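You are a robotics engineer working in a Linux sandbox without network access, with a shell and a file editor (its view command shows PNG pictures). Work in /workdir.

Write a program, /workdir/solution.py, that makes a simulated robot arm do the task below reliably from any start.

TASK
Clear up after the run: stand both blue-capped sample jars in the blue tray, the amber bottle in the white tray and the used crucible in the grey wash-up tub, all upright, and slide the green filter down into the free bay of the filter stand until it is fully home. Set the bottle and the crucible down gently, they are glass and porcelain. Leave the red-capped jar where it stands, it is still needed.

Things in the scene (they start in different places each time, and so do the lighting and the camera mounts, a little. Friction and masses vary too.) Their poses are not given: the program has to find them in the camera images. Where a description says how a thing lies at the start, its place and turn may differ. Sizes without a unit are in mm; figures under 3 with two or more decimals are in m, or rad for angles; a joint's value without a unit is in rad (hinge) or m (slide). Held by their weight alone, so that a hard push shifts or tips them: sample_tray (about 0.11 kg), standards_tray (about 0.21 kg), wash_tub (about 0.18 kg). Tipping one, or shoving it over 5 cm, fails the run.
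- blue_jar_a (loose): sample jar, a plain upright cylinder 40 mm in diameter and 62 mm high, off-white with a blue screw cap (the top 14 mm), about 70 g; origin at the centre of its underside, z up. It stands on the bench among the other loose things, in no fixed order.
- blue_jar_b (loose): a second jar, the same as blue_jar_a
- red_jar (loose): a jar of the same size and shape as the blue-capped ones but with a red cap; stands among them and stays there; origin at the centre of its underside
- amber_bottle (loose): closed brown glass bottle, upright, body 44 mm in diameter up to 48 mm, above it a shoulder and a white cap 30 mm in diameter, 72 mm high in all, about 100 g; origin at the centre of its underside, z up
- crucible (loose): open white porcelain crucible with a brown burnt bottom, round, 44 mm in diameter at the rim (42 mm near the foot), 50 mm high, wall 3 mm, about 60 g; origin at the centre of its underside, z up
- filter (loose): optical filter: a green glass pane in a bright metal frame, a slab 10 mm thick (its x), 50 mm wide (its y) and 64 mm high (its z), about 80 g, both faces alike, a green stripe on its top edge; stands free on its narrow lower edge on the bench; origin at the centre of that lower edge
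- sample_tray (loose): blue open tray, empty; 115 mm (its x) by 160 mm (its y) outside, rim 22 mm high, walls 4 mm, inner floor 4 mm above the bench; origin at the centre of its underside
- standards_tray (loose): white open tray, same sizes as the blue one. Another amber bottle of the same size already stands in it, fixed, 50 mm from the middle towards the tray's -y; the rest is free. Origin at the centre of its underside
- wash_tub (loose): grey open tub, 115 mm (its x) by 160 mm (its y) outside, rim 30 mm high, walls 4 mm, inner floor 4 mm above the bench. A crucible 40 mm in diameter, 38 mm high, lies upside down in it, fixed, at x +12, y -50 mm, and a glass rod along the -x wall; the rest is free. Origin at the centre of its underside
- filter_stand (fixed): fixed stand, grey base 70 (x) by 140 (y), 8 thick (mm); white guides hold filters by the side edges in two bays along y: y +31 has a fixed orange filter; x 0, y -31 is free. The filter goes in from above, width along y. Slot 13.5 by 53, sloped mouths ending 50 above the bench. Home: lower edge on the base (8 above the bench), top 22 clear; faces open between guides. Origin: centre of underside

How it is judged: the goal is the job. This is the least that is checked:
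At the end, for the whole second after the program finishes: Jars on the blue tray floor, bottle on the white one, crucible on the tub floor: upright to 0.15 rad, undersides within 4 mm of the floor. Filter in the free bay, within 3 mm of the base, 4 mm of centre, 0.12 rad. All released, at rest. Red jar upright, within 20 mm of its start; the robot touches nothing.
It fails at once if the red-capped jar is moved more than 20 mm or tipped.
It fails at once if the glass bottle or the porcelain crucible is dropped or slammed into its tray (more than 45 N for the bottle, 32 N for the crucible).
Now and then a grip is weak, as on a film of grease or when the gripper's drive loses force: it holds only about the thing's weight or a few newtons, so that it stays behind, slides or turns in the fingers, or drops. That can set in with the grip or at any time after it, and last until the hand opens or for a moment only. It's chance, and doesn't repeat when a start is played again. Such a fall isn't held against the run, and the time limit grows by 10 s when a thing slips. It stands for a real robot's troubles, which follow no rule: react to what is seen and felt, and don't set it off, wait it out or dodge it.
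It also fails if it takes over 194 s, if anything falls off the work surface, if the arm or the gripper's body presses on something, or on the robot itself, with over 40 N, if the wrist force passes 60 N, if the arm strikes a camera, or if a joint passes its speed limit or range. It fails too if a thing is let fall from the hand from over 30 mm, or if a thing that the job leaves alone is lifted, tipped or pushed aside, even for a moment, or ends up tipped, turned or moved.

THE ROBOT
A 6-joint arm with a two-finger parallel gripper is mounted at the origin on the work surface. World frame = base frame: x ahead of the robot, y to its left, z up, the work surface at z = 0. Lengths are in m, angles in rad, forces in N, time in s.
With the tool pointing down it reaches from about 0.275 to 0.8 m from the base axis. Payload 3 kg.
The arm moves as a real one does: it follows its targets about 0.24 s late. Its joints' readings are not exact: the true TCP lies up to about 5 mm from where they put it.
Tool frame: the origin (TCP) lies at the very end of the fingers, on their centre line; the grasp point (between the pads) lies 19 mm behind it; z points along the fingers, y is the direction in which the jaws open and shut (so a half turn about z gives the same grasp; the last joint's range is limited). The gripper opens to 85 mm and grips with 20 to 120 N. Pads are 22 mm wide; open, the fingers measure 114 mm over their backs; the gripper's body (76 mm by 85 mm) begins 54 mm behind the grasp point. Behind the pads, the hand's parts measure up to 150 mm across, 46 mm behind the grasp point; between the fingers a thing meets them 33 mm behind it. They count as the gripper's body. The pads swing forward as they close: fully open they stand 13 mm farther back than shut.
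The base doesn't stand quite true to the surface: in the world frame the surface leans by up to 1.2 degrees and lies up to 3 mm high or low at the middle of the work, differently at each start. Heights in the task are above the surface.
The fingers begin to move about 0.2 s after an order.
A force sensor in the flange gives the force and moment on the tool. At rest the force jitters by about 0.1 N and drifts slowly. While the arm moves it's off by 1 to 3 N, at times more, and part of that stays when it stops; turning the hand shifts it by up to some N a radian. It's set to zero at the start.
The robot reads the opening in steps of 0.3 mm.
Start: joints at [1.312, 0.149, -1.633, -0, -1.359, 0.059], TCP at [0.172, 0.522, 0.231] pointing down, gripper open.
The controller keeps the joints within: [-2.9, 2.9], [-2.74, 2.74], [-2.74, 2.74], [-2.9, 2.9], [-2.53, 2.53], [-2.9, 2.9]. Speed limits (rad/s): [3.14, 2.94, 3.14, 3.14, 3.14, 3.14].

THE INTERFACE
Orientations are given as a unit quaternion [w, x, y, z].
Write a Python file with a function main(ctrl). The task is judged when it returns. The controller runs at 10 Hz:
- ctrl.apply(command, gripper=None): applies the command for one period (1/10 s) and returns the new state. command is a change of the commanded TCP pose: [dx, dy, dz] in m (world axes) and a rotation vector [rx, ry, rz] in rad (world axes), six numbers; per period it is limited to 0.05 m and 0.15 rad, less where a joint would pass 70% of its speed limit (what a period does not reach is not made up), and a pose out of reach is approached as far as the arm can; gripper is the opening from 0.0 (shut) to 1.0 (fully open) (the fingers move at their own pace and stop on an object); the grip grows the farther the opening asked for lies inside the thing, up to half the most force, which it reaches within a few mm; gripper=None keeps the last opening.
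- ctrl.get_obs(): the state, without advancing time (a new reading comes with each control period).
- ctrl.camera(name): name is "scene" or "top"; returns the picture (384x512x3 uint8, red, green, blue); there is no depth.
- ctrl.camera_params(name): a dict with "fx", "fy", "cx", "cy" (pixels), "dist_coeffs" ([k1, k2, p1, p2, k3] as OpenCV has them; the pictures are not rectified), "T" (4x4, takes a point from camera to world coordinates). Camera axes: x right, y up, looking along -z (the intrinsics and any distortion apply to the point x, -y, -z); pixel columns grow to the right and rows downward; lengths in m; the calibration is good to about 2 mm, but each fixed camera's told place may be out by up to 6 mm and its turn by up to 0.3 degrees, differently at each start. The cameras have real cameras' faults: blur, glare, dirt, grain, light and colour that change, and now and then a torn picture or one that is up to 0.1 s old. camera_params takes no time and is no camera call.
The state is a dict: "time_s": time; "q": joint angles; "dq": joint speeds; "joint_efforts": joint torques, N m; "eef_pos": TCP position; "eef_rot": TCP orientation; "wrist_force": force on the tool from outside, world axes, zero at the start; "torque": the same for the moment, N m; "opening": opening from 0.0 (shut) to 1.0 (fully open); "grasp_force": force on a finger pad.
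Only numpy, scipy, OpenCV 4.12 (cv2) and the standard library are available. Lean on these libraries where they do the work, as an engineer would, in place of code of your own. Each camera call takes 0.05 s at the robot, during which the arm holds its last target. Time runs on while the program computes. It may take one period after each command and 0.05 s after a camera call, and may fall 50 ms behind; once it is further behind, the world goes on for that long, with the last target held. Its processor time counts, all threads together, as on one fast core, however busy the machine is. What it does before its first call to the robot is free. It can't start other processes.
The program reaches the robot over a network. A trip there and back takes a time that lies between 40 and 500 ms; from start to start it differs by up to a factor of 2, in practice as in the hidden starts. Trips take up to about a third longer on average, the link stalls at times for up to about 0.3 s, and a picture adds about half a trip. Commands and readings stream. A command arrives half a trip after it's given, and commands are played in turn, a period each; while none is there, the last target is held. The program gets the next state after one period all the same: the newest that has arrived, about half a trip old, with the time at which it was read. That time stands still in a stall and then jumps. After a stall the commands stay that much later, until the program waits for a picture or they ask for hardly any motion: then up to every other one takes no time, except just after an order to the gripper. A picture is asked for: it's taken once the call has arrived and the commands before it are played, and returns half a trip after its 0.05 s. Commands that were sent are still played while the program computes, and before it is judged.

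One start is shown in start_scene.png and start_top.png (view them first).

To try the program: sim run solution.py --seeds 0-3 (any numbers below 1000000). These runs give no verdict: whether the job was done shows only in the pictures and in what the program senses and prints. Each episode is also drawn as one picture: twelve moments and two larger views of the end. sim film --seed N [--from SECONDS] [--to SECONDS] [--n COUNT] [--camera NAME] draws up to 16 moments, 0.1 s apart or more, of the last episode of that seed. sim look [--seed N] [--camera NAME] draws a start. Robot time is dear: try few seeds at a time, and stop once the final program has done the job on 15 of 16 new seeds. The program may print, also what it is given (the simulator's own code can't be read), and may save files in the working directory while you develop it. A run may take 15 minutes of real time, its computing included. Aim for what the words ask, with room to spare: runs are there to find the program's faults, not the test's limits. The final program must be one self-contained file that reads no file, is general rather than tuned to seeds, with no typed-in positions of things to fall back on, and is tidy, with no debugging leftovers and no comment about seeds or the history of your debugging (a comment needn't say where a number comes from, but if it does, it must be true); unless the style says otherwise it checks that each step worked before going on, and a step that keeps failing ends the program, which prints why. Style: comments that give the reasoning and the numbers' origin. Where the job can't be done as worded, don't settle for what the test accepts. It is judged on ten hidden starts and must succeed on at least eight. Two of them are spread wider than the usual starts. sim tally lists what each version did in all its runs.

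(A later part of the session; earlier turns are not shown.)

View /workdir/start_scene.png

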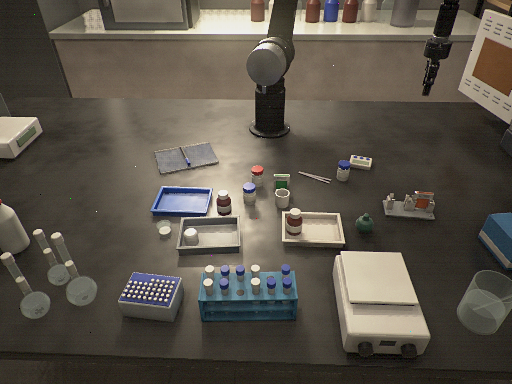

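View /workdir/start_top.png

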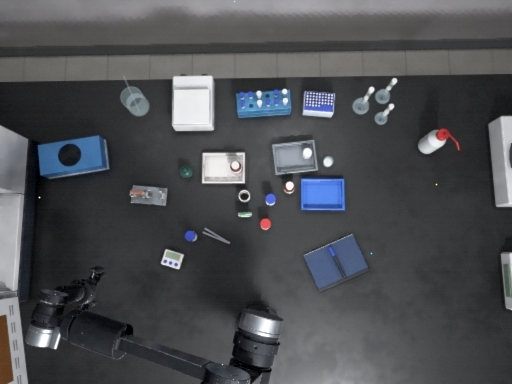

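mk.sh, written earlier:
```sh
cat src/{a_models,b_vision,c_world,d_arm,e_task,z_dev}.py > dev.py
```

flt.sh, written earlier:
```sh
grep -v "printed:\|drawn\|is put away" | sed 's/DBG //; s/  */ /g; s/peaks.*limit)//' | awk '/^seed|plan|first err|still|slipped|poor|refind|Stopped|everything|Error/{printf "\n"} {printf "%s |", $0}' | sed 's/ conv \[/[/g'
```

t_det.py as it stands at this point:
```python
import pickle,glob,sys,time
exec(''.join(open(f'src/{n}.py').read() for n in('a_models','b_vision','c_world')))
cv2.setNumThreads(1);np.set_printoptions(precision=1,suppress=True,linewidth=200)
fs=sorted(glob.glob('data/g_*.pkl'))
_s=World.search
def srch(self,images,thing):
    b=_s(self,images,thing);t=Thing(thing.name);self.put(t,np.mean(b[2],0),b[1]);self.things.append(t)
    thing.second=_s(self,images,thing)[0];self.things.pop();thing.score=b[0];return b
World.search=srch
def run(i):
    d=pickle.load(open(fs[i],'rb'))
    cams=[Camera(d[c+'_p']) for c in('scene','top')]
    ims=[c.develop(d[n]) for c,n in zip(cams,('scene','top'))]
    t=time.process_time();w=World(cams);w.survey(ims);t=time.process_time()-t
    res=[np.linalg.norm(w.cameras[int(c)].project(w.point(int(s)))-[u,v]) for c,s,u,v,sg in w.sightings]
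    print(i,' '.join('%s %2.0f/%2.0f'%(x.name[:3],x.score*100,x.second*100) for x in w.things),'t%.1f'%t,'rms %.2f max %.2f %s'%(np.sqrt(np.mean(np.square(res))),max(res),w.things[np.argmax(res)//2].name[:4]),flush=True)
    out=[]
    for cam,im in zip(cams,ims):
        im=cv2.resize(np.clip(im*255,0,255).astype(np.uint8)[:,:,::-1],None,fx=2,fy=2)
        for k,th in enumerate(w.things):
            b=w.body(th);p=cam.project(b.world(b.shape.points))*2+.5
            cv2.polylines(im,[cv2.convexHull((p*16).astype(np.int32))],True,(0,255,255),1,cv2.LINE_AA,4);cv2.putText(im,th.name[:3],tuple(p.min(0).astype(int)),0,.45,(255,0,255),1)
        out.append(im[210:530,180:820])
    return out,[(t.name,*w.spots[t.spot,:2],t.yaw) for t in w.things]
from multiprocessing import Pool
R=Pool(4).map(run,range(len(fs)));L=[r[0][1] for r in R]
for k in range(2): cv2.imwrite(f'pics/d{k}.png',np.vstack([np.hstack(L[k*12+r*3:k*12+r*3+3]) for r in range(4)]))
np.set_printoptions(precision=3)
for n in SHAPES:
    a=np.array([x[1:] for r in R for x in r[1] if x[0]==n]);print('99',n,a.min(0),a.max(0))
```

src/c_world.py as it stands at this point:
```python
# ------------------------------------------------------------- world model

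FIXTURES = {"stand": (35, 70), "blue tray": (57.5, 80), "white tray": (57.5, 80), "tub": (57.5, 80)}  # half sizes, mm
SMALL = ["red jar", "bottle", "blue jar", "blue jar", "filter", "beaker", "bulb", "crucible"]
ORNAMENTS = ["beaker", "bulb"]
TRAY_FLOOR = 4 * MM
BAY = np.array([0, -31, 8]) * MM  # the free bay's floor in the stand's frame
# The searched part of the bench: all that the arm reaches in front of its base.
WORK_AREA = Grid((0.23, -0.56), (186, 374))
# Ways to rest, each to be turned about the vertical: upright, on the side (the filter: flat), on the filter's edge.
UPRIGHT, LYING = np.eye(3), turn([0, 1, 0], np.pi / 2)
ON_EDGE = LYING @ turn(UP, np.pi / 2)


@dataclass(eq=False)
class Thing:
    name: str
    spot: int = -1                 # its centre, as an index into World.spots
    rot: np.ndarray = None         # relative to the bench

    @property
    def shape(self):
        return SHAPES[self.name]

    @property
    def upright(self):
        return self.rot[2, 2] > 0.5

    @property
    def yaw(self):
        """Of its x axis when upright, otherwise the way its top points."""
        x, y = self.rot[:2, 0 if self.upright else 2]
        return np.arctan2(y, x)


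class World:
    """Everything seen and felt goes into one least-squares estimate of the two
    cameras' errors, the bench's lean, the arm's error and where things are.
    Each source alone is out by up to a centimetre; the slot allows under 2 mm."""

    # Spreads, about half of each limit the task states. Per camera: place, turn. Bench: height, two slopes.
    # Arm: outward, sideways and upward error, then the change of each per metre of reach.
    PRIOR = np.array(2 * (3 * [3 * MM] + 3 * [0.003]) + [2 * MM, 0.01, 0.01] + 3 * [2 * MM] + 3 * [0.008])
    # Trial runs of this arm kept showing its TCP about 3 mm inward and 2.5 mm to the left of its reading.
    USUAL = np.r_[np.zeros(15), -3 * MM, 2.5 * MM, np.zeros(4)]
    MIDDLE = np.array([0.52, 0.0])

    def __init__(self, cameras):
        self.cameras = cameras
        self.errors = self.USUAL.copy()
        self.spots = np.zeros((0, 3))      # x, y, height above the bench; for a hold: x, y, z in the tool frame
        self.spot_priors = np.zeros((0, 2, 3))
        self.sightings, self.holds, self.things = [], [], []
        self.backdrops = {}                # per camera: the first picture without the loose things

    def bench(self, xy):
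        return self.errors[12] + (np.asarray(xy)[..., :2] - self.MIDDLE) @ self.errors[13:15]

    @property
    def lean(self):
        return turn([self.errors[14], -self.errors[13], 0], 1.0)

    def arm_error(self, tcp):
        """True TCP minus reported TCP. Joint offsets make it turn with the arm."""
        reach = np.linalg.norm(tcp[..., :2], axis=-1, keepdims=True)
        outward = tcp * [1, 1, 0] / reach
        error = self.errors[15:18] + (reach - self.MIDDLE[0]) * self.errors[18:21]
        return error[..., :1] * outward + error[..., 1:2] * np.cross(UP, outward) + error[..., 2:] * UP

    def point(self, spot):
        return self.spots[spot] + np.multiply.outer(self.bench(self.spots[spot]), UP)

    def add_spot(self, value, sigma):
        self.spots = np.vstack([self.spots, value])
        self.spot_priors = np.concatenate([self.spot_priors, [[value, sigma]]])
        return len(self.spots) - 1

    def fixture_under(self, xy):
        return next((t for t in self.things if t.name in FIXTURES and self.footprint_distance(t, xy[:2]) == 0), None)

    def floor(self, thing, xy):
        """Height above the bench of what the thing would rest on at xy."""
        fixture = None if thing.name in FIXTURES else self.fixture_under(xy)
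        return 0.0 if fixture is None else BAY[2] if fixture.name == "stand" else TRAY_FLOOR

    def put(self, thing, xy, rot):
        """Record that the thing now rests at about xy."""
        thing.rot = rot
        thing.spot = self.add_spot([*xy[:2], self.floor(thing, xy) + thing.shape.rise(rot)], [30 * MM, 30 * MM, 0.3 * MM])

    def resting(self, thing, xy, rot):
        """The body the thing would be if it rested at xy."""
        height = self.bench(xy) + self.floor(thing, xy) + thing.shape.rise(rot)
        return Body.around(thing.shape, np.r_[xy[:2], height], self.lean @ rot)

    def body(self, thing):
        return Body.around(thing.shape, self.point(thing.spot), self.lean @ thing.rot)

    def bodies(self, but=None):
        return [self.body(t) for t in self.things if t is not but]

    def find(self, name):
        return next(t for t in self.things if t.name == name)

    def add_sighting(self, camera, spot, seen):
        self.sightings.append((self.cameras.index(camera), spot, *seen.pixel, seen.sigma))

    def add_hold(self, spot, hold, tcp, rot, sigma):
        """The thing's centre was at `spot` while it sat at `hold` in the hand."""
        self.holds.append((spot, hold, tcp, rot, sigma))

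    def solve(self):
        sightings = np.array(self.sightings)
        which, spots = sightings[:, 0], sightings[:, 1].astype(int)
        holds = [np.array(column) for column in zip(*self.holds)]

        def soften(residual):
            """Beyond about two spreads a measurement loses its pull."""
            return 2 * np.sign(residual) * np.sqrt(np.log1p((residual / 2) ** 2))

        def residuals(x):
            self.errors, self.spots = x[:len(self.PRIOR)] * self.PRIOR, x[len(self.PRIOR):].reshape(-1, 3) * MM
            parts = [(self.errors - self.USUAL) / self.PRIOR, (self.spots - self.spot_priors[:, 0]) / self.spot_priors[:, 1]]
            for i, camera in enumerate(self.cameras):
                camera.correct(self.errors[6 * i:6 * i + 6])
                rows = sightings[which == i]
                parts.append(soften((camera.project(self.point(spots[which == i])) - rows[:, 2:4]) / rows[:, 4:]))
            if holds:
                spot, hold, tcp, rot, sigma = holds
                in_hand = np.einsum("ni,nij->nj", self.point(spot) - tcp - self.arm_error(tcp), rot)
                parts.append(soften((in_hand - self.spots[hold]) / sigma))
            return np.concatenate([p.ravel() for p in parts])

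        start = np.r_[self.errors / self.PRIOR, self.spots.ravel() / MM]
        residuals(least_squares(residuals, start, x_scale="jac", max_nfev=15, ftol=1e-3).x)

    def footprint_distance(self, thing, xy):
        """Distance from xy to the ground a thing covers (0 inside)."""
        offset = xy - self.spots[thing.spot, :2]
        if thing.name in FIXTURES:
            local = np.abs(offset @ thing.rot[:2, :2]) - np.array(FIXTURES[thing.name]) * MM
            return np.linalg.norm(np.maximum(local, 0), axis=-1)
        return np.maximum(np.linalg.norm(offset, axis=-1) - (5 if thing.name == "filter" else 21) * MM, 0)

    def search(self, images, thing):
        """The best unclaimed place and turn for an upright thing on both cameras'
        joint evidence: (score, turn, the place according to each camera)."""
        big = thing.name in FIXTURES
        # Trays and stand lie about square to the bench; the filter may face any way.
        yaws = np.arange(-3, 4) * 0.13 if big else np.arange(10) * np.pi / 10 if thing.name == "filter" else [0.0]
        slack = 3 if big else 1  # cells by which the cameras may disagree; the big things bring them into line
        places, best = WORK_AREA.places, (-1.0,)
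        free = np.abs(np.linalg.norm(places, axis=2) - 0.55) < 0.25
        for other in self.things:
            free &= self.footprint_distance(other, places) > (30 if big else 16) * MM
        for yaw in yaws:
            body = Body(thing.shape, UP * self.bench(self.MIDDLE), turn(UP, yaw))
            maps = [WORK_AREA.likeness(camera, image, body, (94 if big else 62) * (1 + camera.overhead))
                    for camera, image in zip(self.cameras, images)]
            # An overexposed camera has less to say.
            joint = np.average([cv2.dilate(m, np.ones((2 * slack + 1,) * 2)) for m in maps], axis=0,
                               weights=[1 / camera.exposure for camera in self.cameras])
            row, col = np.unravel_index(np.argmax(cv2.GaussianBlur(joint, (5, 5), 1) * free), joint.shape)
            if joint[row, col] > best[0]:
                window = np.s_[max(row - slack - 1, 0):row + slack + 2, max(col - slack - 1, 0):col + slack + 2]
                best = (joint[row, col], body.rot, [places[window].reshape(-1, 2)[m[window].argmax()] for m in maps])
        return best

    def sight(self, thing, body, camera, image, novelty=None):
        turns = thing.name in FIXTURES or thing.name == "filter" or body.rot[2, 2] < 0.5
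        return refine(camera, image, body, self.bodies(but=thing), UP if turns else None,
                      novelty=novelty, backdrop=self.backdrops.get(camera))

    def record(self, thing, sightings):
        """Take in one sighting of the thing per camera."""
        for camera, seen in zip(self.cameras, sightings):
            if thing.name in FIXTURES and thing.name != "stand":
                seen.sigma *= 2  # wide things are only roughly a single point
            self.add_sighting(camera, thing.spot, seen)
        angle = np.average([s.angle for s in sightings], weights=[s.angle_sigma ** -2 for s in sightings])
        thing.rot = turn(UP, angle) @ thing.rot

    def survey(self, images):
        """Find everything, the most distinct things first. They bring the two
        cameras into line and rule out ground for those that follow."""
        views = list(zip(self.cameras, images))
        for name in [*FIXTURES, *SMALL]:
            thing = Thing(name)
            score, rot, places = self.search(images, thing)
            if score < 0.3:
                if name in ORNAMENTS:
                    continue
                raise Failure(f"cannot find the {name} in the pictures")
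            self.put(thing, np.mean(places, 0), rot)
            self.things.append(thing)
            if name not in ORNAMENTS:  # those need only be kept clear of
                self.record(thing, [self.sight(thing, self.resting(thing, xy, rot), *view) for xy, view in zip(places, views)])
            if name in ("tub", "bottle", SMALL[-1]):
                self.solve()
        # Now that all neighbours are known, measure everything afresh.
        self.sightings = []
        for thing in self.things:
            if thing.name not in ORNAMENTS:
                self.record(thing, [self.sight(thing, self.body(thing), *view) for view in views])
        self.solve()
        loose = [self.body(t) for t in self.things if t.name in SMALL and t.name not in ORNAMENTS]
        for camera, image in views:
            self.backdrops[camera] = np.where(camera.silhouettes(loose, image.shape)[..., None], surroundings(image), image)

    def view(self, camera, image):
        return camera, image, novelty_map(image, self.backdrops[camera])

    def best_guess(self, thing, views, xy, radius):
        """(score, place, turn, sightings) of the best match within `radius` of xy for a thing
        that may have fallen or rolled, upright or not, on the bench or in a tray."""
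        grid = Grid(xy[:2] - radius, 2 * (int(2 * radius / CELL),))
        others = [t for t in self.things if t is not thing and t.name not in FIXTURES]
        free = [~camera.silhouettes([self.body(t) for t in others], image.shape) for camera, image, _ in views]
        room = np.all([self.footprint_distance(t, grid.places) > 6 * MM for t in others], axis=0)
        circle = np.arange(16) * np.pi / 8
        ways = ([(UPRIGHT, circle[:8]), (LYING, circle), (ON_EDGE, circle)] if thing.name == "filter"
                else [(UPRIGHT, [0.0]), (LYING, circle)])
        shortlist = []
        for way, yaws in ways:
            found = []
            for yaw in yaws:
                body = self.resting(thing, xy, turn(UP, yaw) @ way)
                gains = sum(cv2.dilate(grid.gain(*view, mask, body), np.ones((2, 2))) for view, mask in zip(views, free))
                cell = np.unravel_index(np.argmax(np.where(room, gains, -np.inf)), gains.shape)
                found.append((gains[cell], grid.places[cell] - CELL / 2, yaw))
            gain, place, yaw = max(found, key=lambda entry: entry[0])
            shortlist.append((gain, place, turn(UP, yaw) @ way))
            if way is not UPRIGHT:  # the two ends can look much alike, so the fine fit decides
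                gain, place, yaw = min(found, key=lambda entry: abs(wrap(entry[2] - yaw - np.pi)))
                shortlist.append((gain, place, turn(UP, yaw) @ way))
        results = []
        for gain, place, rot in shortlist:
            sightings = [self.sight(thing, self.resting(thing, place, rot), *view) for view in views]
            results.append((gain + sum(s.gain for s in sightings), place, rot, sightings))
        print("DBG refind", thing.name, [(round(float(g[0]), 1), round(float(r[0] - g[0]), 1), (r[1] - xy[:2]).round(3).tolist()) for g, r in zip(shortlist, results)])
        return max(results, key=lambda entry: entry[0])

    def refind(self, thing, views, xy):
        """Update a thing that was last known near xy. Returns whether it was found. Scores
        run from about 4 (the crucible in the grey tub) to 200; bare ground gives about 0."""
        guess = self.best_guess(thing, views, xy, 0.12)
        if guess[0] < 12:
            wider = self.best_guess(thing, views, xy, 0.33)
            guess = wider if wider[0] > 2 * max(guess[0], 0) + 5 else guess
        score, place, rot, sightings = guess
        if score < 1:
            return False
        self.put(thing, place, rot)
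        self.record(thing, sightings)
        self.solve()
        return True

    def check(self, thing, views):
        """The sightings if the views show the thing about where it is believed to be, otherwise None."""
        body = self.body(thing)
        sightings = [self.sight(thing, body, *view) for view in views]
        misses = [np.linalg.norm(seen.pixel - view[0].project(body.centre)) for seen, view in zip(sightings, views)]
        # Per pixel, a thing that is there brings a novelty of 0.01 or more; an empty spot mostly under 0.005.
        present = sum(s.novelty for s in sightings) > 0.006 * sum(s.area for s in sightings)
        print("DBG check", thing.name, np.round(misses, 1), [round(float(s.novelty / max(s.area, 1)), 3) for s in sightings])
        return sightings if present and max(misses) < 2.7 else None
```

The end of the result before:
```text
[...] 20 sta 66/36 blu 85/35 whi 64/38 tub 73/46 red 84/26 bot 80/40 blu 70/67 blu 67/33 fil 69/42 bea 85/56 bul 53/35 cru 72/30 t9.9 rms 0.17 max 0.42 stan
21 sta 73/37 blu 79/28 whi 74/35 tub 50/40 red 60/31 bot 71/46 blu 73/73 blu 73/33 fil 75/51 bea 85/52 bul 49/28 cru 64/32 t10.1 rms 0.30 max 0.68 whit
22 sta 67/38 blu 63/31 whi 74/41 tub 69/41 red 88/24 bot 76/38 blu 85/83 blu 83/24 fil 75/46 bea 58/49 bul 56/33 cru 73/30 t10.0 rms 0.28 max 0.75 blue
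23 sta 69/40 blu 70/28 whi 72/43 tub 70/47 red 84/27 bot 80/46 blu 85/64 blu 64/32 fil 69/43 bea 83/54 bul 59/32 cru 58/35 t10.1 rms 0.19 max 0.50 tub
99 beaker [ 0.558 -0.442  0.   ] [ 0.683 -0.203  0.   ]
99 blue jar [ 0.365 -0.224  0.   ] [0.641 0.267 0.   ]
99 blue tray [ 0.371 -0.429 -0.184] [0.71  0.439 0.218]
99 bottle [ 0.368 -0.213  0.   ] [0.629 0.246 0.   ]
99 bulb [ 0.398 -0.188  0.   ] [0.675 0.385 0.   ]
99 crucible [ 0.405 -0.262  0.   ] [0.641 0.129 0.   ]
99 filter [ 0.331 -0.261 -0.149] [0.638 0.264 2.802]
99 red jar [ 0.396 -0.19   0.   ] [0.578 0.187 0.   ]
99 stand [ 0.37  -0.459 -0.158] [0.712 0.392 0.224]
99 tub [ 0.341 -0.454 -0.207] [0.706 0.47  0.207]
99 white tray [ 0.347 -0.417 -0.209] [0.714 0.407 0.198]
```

```bash
cd /workdir; sed -i 's/        free = np.abs(np.linalg.norm(places, axis=2) - 0.55) < 0.25/        free = (np.abs(np.linalg.norm(places, axis=2) - 0.55) < 0.25) | (thing.name in ORNAMENTS)  # within reach/' src/c_world.py; python3 - <<'E'
s=open('/workdir/t_det.py').read()
s=s.replace("thing.second=_s(self,images,thing)[0];self.things.pop();thing.score=b[0];return b","""b2=_s(self,images,thing);thing.second=b2[0];self.things.pop();thing.score=b[0]
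    thing.q=[np.mean([self.sight(thing,self.resting(thing,xy,x[1]),c,im).quality for xy,c,im in zip(x[2],self.cameras,images)]) for x in(b,b2)];return b""")
s=s.replace("' '.join('%s %2.0f/%2.0f'%(x.name[:3],x.score*100,x.second*100) for x in w.things)","' '.join('%s %2.0f/%2.0f q%2.0f/%2.0f'%(x.name[:6],x.score*100,x.second*100,x.q[0]*100,x.q[1]*100) for k,x in enumerate(w.things) if x.score-x.second<.22 and k!=6 and x.name!='bulb')")
open('/workdir/t_det2.py','w').write(s)
E
OMP_NUM_THREADS=1 python3 t_det2.py | sort -n | head -24 | sed 's/ t[0-9.]* rms.*//'
```

```text
0 filter 68/46 q87/88
1 tub 52/44 q53/28 filter 69/52 q71/54
2 white  63/43 q62/57
3 
4 filter 76/60 q82/59
5 crucib 58/42 q79/82
6 beaker 69/49 q78/54
7 filter 70/50 q80/57
8 tub 64/45 q69/20 filter 72/50 q79/69 crucib 56/36 q87/79
9 blue t 44/41 q59/45
10 filter 62/43 q87/54 crucib 57/35 q68/74
11 bottle 62/48 q89/50 blue j 50/40 q84/80 crucib 50/36 q76/61
12 filter 64/42 q75/74
13 
14 
15 filter 71/52 q82/60
16 filter 70/48 q75/73
17 stand 59/40 q75/49 beaker 69/54 q91/62
18 stand 54/38 q69/68 bottle 70/50 q82/45 filter 67/48 q80/41
19 tub 62/43 q68/27 filter 62/41 q87/88
20 
21 tub 50/40 q44/24
22 beaker 58/49 q84/55
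23
```

```bash
cd /workdir; python3 - <<'E'
s=open('src/c_world.py').read()
a=s.index("        places, best = WORK_AREA");b=s.index("    def sight(")
s=s[:a]+'''        places = WORK_AREA.places
        free = (np.abs(np.linalg.norm(places, axis=2) - 0.55) < 0.25) | (thing.name in ORNAMENTS)  # within reach
        for other in self.things:
            free &= self.footprint_distance(other, places) > (30 if big else 16) * MM
        views = list(zip(self.cameras, images))
        maps = [[WORK_AREA.likeness(camera, image, Body(thing.shape, UP * self.bench(self.MIDDLE), turn(UP, yaw)),
                                    (94 if big else 62) * (1 + camera.overhead)) for camera, image in views]
                for yaw in yaws]
        # An overexposed camera has less to say.
        joint = np.array([np.average([cv2.dilate(m, np.ones((2 * slack + 1,) * 2)) for m in pair], axis=0,
                                     weights=[1 / camera.exposure for camera in self.cameras]) for pair in maps])
        peaks = []
        for _ in range(2):
            row, col = np.unravel_index(np.argmax(cv2.GaussianBlur(joint.max(0), (5, 5), 1) * free), free.shape)
            k = joint[:, row, col].argmax()
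            window = np.s_[max(row - slack - 1, 0):row + slack + 2, max(col - slack - 1, 0):col + slack + 2]
            peaks.append((joint[k, row, col], turn(UP, yaws[k]),
                          [places[window].reshape(-1, 2)[m[window].argmax()] for m in maps[k]]))
            free &= np.linalg.norm(places - places[row, col], axis=2) > 0.1
        if not big or peaks[0][0] > peaks[1][0] + 0.12:
            return peaks[0]
        # Under glare a notebook can rival a tray; only the real one fits edge for edge.
        return max(peaks, key=lambda peak: peak[0] + np.mean(
            [self.sight(thing, self.resting(thing, xy, peak[1]), *view).quality for xy, view in zip(peak[2], views)]))

'''+s[b:]
open('src/c_world.py','w').write(s)
E
OMP_NUM_THREADS=1 python3 t_det.py | sort -n | tail -11; bash mk.sh;  sim run dev.py --seeds 11-18 > data/o2.txt; bash flt.sh < data/o2.txt | sed 's/pose \[[^]]*\] w [0-9.]*//'
```

```text
99 beaker [ 0.558 -0.442  0.   ] [ 0.683 -0.203  0.   ]
99 blue jar [ 0.365 -0.224  0.   ] [0.641 0.267 0.   ]
99 blue tray [ 0.371 -0.429 -0.184] [0.71  0.439 0.218]
99 bottle [ 0.368 -0.213  0.   ] [0.629 0.246 0.   ]
99 bulb [0.467 0.191 0.   ] [0.722 0.393 0.   ]
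99 crucible [ 0.405 -0.262  0.   ] [0.641 0.129 0.   ]
99 filter [ 0.331 -0.261 -0.149] [0.638 0.264 2.802]
99 red jar [ 0.396 -0.19   0.   ] [0.578 0.187 0.   ]
99 stand [ 0.37  -0.459 -0.158] [0.712 0.392 0.224]
99 tub [ 0.341 -0.454 -0.207] [0.706 0.47  0.207]
99 white tray [ 0.347 -0.417 -0.209] [0.714 0.407 0.198]

seed 11: ran (119.02 s, 6.52 s of it while the program computed) | : {'wrist_N': 17.74, 'joint_speed': 0.43} | id 215319_32665 | 10.6 s hand [-0.3 -0.59] q 0.66 |
 10.6 s plan blue jar gap 13  | 18.5 s grip 38.3 mm 11/60 N peak 5 | 26.5 s touch True 0.4 mm grip 38.3 61 | 27.1 s peak 18 | check blue jar [1.] [0.031] |
 28.5 s plan crucible gap 13  | 36.0 s grip 42.1 mm 21/61 N peak 16 | 48.9 s touch True -0.3 mm grip 42.1 62 | 49.5 s peak 15 | check crucible [0.3] [0.01] |
 50.9 s plan bottle gap 13  | 58.7 s grip 41.4 mm 12/61 N peak 10 | 68.1 s touch True 1.1 mm grip 41.4 62 | 68.7 s peak 17 | check bottle [0.5] [0.057] |
 70.1 s plan blue jar gap 13  | 77.2 s grip 38.3 mm 10/60 N peak 5 | 86.7 s touch True 0.0 mm grip 38.3 61 | 87.2 s peak 13 | check blue jar [0.2] [0.027] |
 88.7 s plan filter gap 13  | 96.3 s grip 8.6 mm 17/60 N peak 0 | 100.5 s held [-0.1 0.51] ang -0.019 sig 0.25 [(0.68, -0.02)] | 110.5 s slide h -0.7 f [-1.26 -0.27 7.49] moved [-1.8 -0.07] grip 61 | check filter [0.5] [0.024] |
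 112.5 s first err blue jar raw [-5. -2.19 -0.31] after hand [-3.31 0.22 -1.44] [-3.91 2.44 -0.06 -1.98 1.43 -1.77] | check bottle [0.1 1.2] [0.055, 0.001] | check blue jar [0.1 1.6] [0.028, 0.003] | check blue jar [0.1 0.9] [0.024, 0.003] | check filter [0. 0.4] [0.021, 0.001] | check crucible [0. 0.7] [0.011, 0.01] |
seed 12: ran (118.13 s, 6.72 s of it while the program computed) | : {'wrist_N': 21.0, 'joint_speed': 0.29} | id 215319_32425 | 10.9 s hand [0.36 0.44] q 0.54 |
 10.9 s plan blue jar gap 13  | 18.6 s grip 38.3 mm 12/60 N peak 9 | 26.1 s touch True 2.3 mm grip 38.3 61 | 26.7 s peak 16 | check blue jar [1.1] [0.034] |
 28.1 s plan crucible gap 13  | 35.6 s grip 42.4 mm 22/61 N peak 16 | 44.6 s touch True 0.9 mm grip 42.4 62 | 45.2 s peak 14 | check crucible [0.1] [0.032] |
 46.6 s plan bottle gap 13  | 53.3 s grip 41.6 mm 13/61 N peak 10 | 64.7 s touch True 3.3 mm grip 41.1 61 | 65.3 s peak 15 | check bottle [0.6] [0.046] |
 66.7 s plan blue jar gap 13  | 74.9 s grip 38.3 mm 11/60 N peak 6 | 84.8 s touch True -1.8 mm grip 38.3 61 | 85.4 s peak 17 | check blue jar [0.5] [0.031] |
 86.8 s plan filter gap 13  | 94.9 s grip 8.6 mm 19/61 N peak 2 | 99.9 s held [ 0.12 -0.43] ang -0.024 sig 0.25 [(0.49, -0.02)] | 110.4 s slide h 1.1 f [-0.89 0.07 7.72] moved [-0.06 0.89] grip 62 | check filter [0.3] [0.027] |
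 112.5 s first err blue jar raw [-0.05 3.92 -1.35] after hand [-1.26 0.87 -0.43] [-2.88 1.9 -0.92 -2.82 2.68 -5.51] | check bottle [0.1 1.2] [0.032, 0.034] | check blue jar [0.2 0.8] [0.041, 0.053] | check blue jar [0. 0.3] [0.032, 0.052] | check filter [0.1 0.9] [0.029, 0.039] | check crucible [0. 0.4] [0.036, 0.044] |
seed 13: ran (134.47 s, 6.46 s of it while the program computed) | : {'wrist_N': 22.1, 'joint_speed': 0.29} | id 215319_1771 | 10.3 s hand [0.36 0.42] q 0.68 |
 10.3 s plan blue jar gap 13  | 17.8 s grip 39.6 mm 11/6 N peak 6 |
 17.8 s poor grip on the blue jar: 40 mm, 6 N | 23.8 s grip 38.3 mm 11/60 N peak 6 | 31.7 s touch True 0.3 mm grip 38.3 60 | 32.3 s peak 6 | check blue jar [0.6] [0.038] |
 33.7 s plan blue jar gap 13  | 41.1 s grip 39.1 mm 11/20 N peak 5 |
 41.1 s poor grip on the blue jar: 39 mm, 20 N | 47.5 s grip 38.8 mm 11/34 N peak 4 |
 47.5 s poor grip on the blue jar: 39 mm, 34 N | 53.8 s grip 38.3 mm 11/60 N peak 4 | 62.5 s touch True 0.3 mm grip 38.3 60 | 63.1 s peak 18 | check blue jar [0.1] [0.047] |
 64.4 s plan crucible gap 13  | 71.8 s grip 41.6 mm 8/61 N peak 6 | 83.7 s touch True -0.1 mm grip 41.6 61 | 84.3 s peak 4 | check crucible [0.4] [0.027] |
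 85.7 s plan bottle gap 13  | 93.0 s grip 41.4 mm 12/61 N peak 10 | 102.6 s touch True 0.2 mm grip 41.4 61 | 103.2 s peak 6 | check bottle [0.2] [0.067] |
 104.6 s plan filter gap 13  | 111.5 s grip 8.6 mm 18/60 N peak 3 | 116.8 s held [-0.8 0.23] ang -0.019 sig 0.22 [(0.91, -0.02)] | 126.8 s slide h 0.3 f [-0.42 -0.62 8.13] moved [-0.14 -0.09] grip 62 | check filter [0.1] [0.073] |
 128.8 s first err blue jar raw [ 1.72 2.99 -0.66] after hand [ 0.39 -0.01 0.26] [-2.85 4.06 -0.54 -2.43 2.96 -0.71] | check bottle [0. 0.] [0.077, 0.025] | check blue jar [0. 0.8] [0.042, 0.044] | check blue jar [0.2 0.8] [0.047, 0.046] | check filter [0. 0.9] [0.032, 0.012] | check crucible [0.1 0.5] [0.026, 0.028] |
seed 14: ran (148.48 s, 7.14 s of it while the program computed) | : {'wrist_N': 28.8, 'joint_speed': 0.39} | id 215319_9271 | 11.3 s hand [ 0.41 -0.54] q 0.54 |
 11.3 s plan bottle gap 13  | 19.5 s grip 41.6 mm 13/61 N peak 7 | 30.7 s touch True -0.1 mm grip 41.6 62 | 31.3 s peak 29 | check bottle [0.3] [0.056] |
 32.8 s plan blue jar gap 13  | 41.1 s grip 38.3 mm 11/60 N peak 7 | 50.8 s touch True 0.9 mm grip 38.3 60 | 51.4 s peak 16 | check blue jar [0.7] [0.037] |
 52.8 s plan blue jar gap 13  | 60.2 s grip 39.3 mm 11/13 N peak 7 |
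 60.2 s poor grip on the blue jar: 39 mm, 13 N | 66.3 s grip 39.3 mm 11/15 N peak 8 |
 66.3 s poor grip on the blue jar: 39 mm, 15 N | 73.4 s grip 38.3 mm 11/60 N peak 8 | 82.8 s touch True 0.2 mm grip 38.3 61 | 83.4 s peak 13 | check blue jar [0.4] [0.04] |
 84.8 s plan crucible gap 13  | 92.3 s grip 42.1 mm 18/61 N peak 15 | 105.4 s touch True -5.6 mm grip 41.4 62 | 106.0 s peak 14 |
 refind crucible [(10.8, 5.3, [-0.011, 0.002]), (-4.0, -4.8, [0.008, -0.068]), (-8.7, -3.4, [0.002, -0.058])] | 112.0 s the crucible is upright at [0.37 0.5 ] | 112.0 s yaw 0.00 |
 112.0 s plan filter gap 13  | 121.9 s grip 8.6 mm 19/61 N peak 3 | 126.9 s held [-0.97 -0.68] ang -0.004 sig 0.28 [(0.59, -0.0)] | 139.3 s slide h 1.2 f [-3.21 -1.36 14.04] moved [-0.45 -0.44] grip 63 | check filter [0.3] [0.036] |
 141.4 s first err bottle raw [-4.77 3.49 -0.47] after hand [-3.46 0.74 -1.57] [-3.52 4.29 0.04 -2.64 2.17 -2.97] | check bottle [0.3 0.3] [0.059, 0.021] | check blue jar [0.2 0.4] [0.055, 0.02] | check blue jar [0.3 0.5] [0.057, 0.045] | check filter [0.1 0.5] [0.042, 0.025] | check crucible [0.2 0. ] [0.013, 0.034] |
seed 15: ran (125.47 s, 6.84 s of it while the program computed) | : {'wrist_N': 19.96, 'joint_speed': 0.36} | id 215393_52920 | 10.0 s hand [ 0.2 -0.4] q 0.72 |
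 10.0 s plan blue jar gap 13  | 17.7 s grip 38.3 mm 11/60 N peak 6 | 25.5 s touch True 0.7 mm grip 38.3 61 | 26.1 s peak 14 | check blue jar [0.5] [0.028] |
 27.5 s plan blue jar gap 13  | 34.8 s grip 38.3 mm 11/60 N peak 5 | 43.6 s touch True -0.2 mm grip 38.3 61 | 44.2 s peak 11 | check blue jar [0.1] [0.024] |
 45.6 s plan crucible gap 13  | 53.1 s grip 42.4 mm 5/7 N peak 5 |
 53.1 s poor grip on the crucible: 42 mm, 7 N | 59.6 s grip 41.4 mm 0/61 N peak 5 | 70.0 s touch True 0.9 mm grip 41.4 62 | 70.6 s peak 11 | check crucible [0.4] [0.015] |
 72.0 s plan bottle gap 13  | 78.9 s grip 41.4 mm 12/61 N peak 7 | 86.9 s touch True 5.3 mm grip 41.1 61 | 87.5 s peak 15 |
 refind bottle [(20.3, 14.8, [-0.002, 0.005]), (-4.4, 7.8, [-0.022, -0.002]), (-8.6, 9.5, [-0.046, -0.014])] | 92.6 s the bottle is upright at [ 0.46 -0.29] | 92.6 s yaw 0.00 |
 92.6 s plan filter gap 13  | 101.8 s grip 8.6 mm 18/60 N peak 4 | 106.6 s held [-0.44 -0.27] ang -0.052 sig 0.24 [(0.73, -0.05)] | 117.0 s slide h 0.8 f [ -0.41 -13.96 13.36] moved [-1.73 4.27] grip 63 | check filter [0.6] [0.017] |
 119.0 s first err blue jar raw [-1.55 1.9 0.75] after hand [-0.66 0.64 -0.18] [-3.29 2.77 0.31 -2.32 1.5 -2.9 ] | check bottle [0. 0.1] [0.045, 0.023] | check blue jar [0. 0.7] [0.024, 0.033] | check blue jar [0.1 0.9] [0.027, 0.035] | check filter [0.1 1.6] [0.017, 0.046] | check crucible [0. 0.3] [0.015, 0.032] |
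seed 16: ran (139.92 s, 11.62 s of it while the program computed) | : {'wrist_N': 17.43, 'joint_speed': 0.44} | id 215394_28048 | 11.0 s hand [-0.14 0.55] q 0.58 |
 11.0 s plan blue jar gap 13  | 18.7 s grip 38.3 mm 11/60 N peak 8 | 28.2 s touch True 2.1 mm grip 38.3 61 | 28.8 s peak 15 | check blue jar [0.6] [0.029] |
 30.2 s plan crucible gap 13  | 37.5 s grip 41.9 mm 15/61 N peak 10 | 51.7 s touch True -0.4 mm grip 41.9 62 | 52.4 s peak 14 | check crucible [1.1] [0.004] |
 refind crucible [(7.5, 5.2, [-0.011, 0.005]), (-2.0, -0.4, [0.022, -0.068]), (-3.5, -0.1, [0.02, -0.064])] | 59.2 s the crucible is upright at [0.47 0.47] | 59.2 s yaw 0.00 |
 59.2 s plan blue jar gap 13  | 67.9 s grip 38.3 mm 11/60 N peak 6 | 76.8 s touch True -0.1 mm grip 38.3 61 | 77.4 s peak 17 | check blue jar [0.2] [0.02] |
 78.8 s plan bottle gap 13  | 86.8 s grip 43.1 mm 13/14 N peak 8 |
 86.8 s poor grip on the bottle: 43 mm, 14 N | 92.6 s grip 41.6 mm 13/61 N peak 10 | 102.0 s touch True 0.9 mm grip 41.6 62 | 102.6 s peak 14 | check bottle [0.1] [0.034] |
 104.0 s plan filter gap 13  | 110.7 s grip 8.6 mm 19/61 N peak 3 | 115.8 s held [ 0.97 -1.06] ang -0.030 sig 0.27 [(0.71, -0.03)] | 126.8 s slide h 2.2 f [-2.66 -0.38 17.57] moved [ 2.03 -0.79] grip 63 | check filter [0.2] [0.006] |
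 refind filter [(-3.3, 1.0, [-0.013, -0.005]), (-9.0, 0.2, [-0.091, 0.011]), (-12.1, -0.2, [-0.091, 0.011]), (-0.9, 0.2, [-0.013, -0.002]), (-3.4, 0.1, [-0.019, -0.002])] |
 refind filter [(-0.8, 0.9, [0.04, -0.314]), (-2.3, 1.1, [0.038, -0.32]), (-3.0, 1.1, [0.04, -0.292]), (0.7, -1.1, [0.044, -0.31]), (0.1, -0.8, [0.044, -0.298])] |
 Stopped: cannot find the filter again |
seed 17: ran (121.09 s, 6.46 s of it while the program computed) | : {'wrist_N': 18.69, 'joint_speed': 0.35} | id 215407_20346 | 10.7 s hand [0.26 0.49] q 0.56 |
 10.7 s plan bottle gap 13  | 18.4 s grip 41.6 mm 13/61 N peak 7 | 28.8 s touch True 0.3 mm grip 41.6 62 | 29.5 s peak 14 | check bottle [1.2] [0.065] |
 30.9 s plan crucible gap 13  | 38.1 s grip 41.4 mm 4/61 N peak 15 | 49.5 s touch True -0.1 mm grip 41.4 61 | 50.1 s peak 14 | check crucible [0.3] [0.037] |
 51.5 s plan blue jar gap 13  | 58.9 s grip 38.3 mm 11/60 N peak 5 | 66.8 s touch True -0.6 mm grip 38.3 61 | 67.5 s peak 12 | check blue jar [0.2] [0.047] |
 68.8 s plan blue jar gap 13  | 76.5 s grip 38.3 mm 11/60 N peak 4 | 86.4 s touch True -0.9 mm grip 38.3 60 | 87.0 s peak 5 | check blue jar [0.8] [0.063] |
 88.4 s plan filter gap 13  | 96.5 s grip 8.6 mm 18/61 N peak 1 | 103.6 s held [-1.25 -0.86] ang 0.022 sig 0.26 [(0.79, 0.02)] | 113.5 s slide h 3.4 f [-0.19 1.16 5.56] moved [ 1.65 -0.26] grip 64 | check filter [0.5] [0.029] |
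 115.5 s first err bottle raw [-1.17 1.86 -2.14] after hand [-2.4 -0.16 -1.13] [-2.45 3.61 -0.79 4.06 5.9 4.09] | check bottle [0.1 0.2] [0.059, 0.027] | check blue jar [0.2 0.3] [0.053, 0.051] | check blue jar [0.2 0.3] [0.057, 0.061] | check filter [0.1 1.2] [0.03, 0.009] | check crucible [0.2 0.2] [0.031, 0.035] |
seed 18: ran (119.45 s, 7.55 s of it while the program computed) | : {'wrist_N': 22.75, 'joint_speed': 0.35} | id 215419_27533 | 11.2 s hand [0.53 0.26] q 0.55 |
 11.2 s plan crucible gap 13  | 18.8 s grip 42.1 mm 18/61 N peak 13 | 30.2 s touch True 0.2 mm grip 42.1 61 | 30.8 s peak 13 | check crucible [1.] [0.008] |
 32.2 s plan blue jar gap 13  | 40.2 s grip 38.3 mm 12/60 N peak 7 | 47.5 s touch True 4.3 mm grip 38.3 61 | 48.1 s peak 18 | check blue jar [0.9] [0.035] |
 49.5 s plan blue jar gap 13  | 57.2 s grip 38.3 mm 11/60 N peak 5 | 65.6 s touch True -0.1 mm grip 38.3 60 | 66.2 s peak 14 | check blue jar [0.3] [0.034] |
 67.6 s plan bottle gap 13  | 74.5 s grip 41.6 mm 13/61 N peak 8 | 84.3 s touch True -0.3 mm grip 41.6 61 | 84.9 s peak 15 | check bottle [0.5] [0.031] |
 86.3 s plan filter gap 13  | 94.4 s grip 8.6 mm 18/61 N peak 0 | 98.8 s held [-0.15 -0.11] ang 0.000 sig 0.22 [(0.77, 0.0)] | 109.7 s slide h 0.3 f [-2.95 0.15 13.53] moved [-0.34 -0.28] grip 63 | check filter [0.4] [0.016] |
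 111.8 s first err crucible raw [-2.98 4.57 -2.01] after hand [-3.7 0.37 -1.51] [-2.53 3.16 -1.05 1.51 1.26 -2.54] | check bottle [0.1 0.9] [0.046, 0.001] | check blue jar [0.1 4.2] [0.041, 0.005] |
 refind blue jar [(11.3, 11.3, [0.002, -0.002]), (-1.3, 3.1, [-0.019, 0.049]), (-5.3, 0.7, [-0.022, 0.067])] | 115.5 s the blue jar is upright at [ 0.62 -0.14] | 115.5 s yaw 0.00 | check blue jar [0. 4.3] [0.035, 0.003] |
 refind blue jar [(8.4, 10.0, [-0.001, 0.002]), (-1.9, 2.2, [-0.031, -0.052]), (-6.0, 1.6, [-0.034, -0.07])] | 115.5 s the blue jar is upright at [ 0.62 -0.08] | 115.5 s yaw 0.00 | check filter [0. 0.1] [0.021, 0.002] | check crucible [0. 0.2] [0.009, 0.028] |8 run |
```

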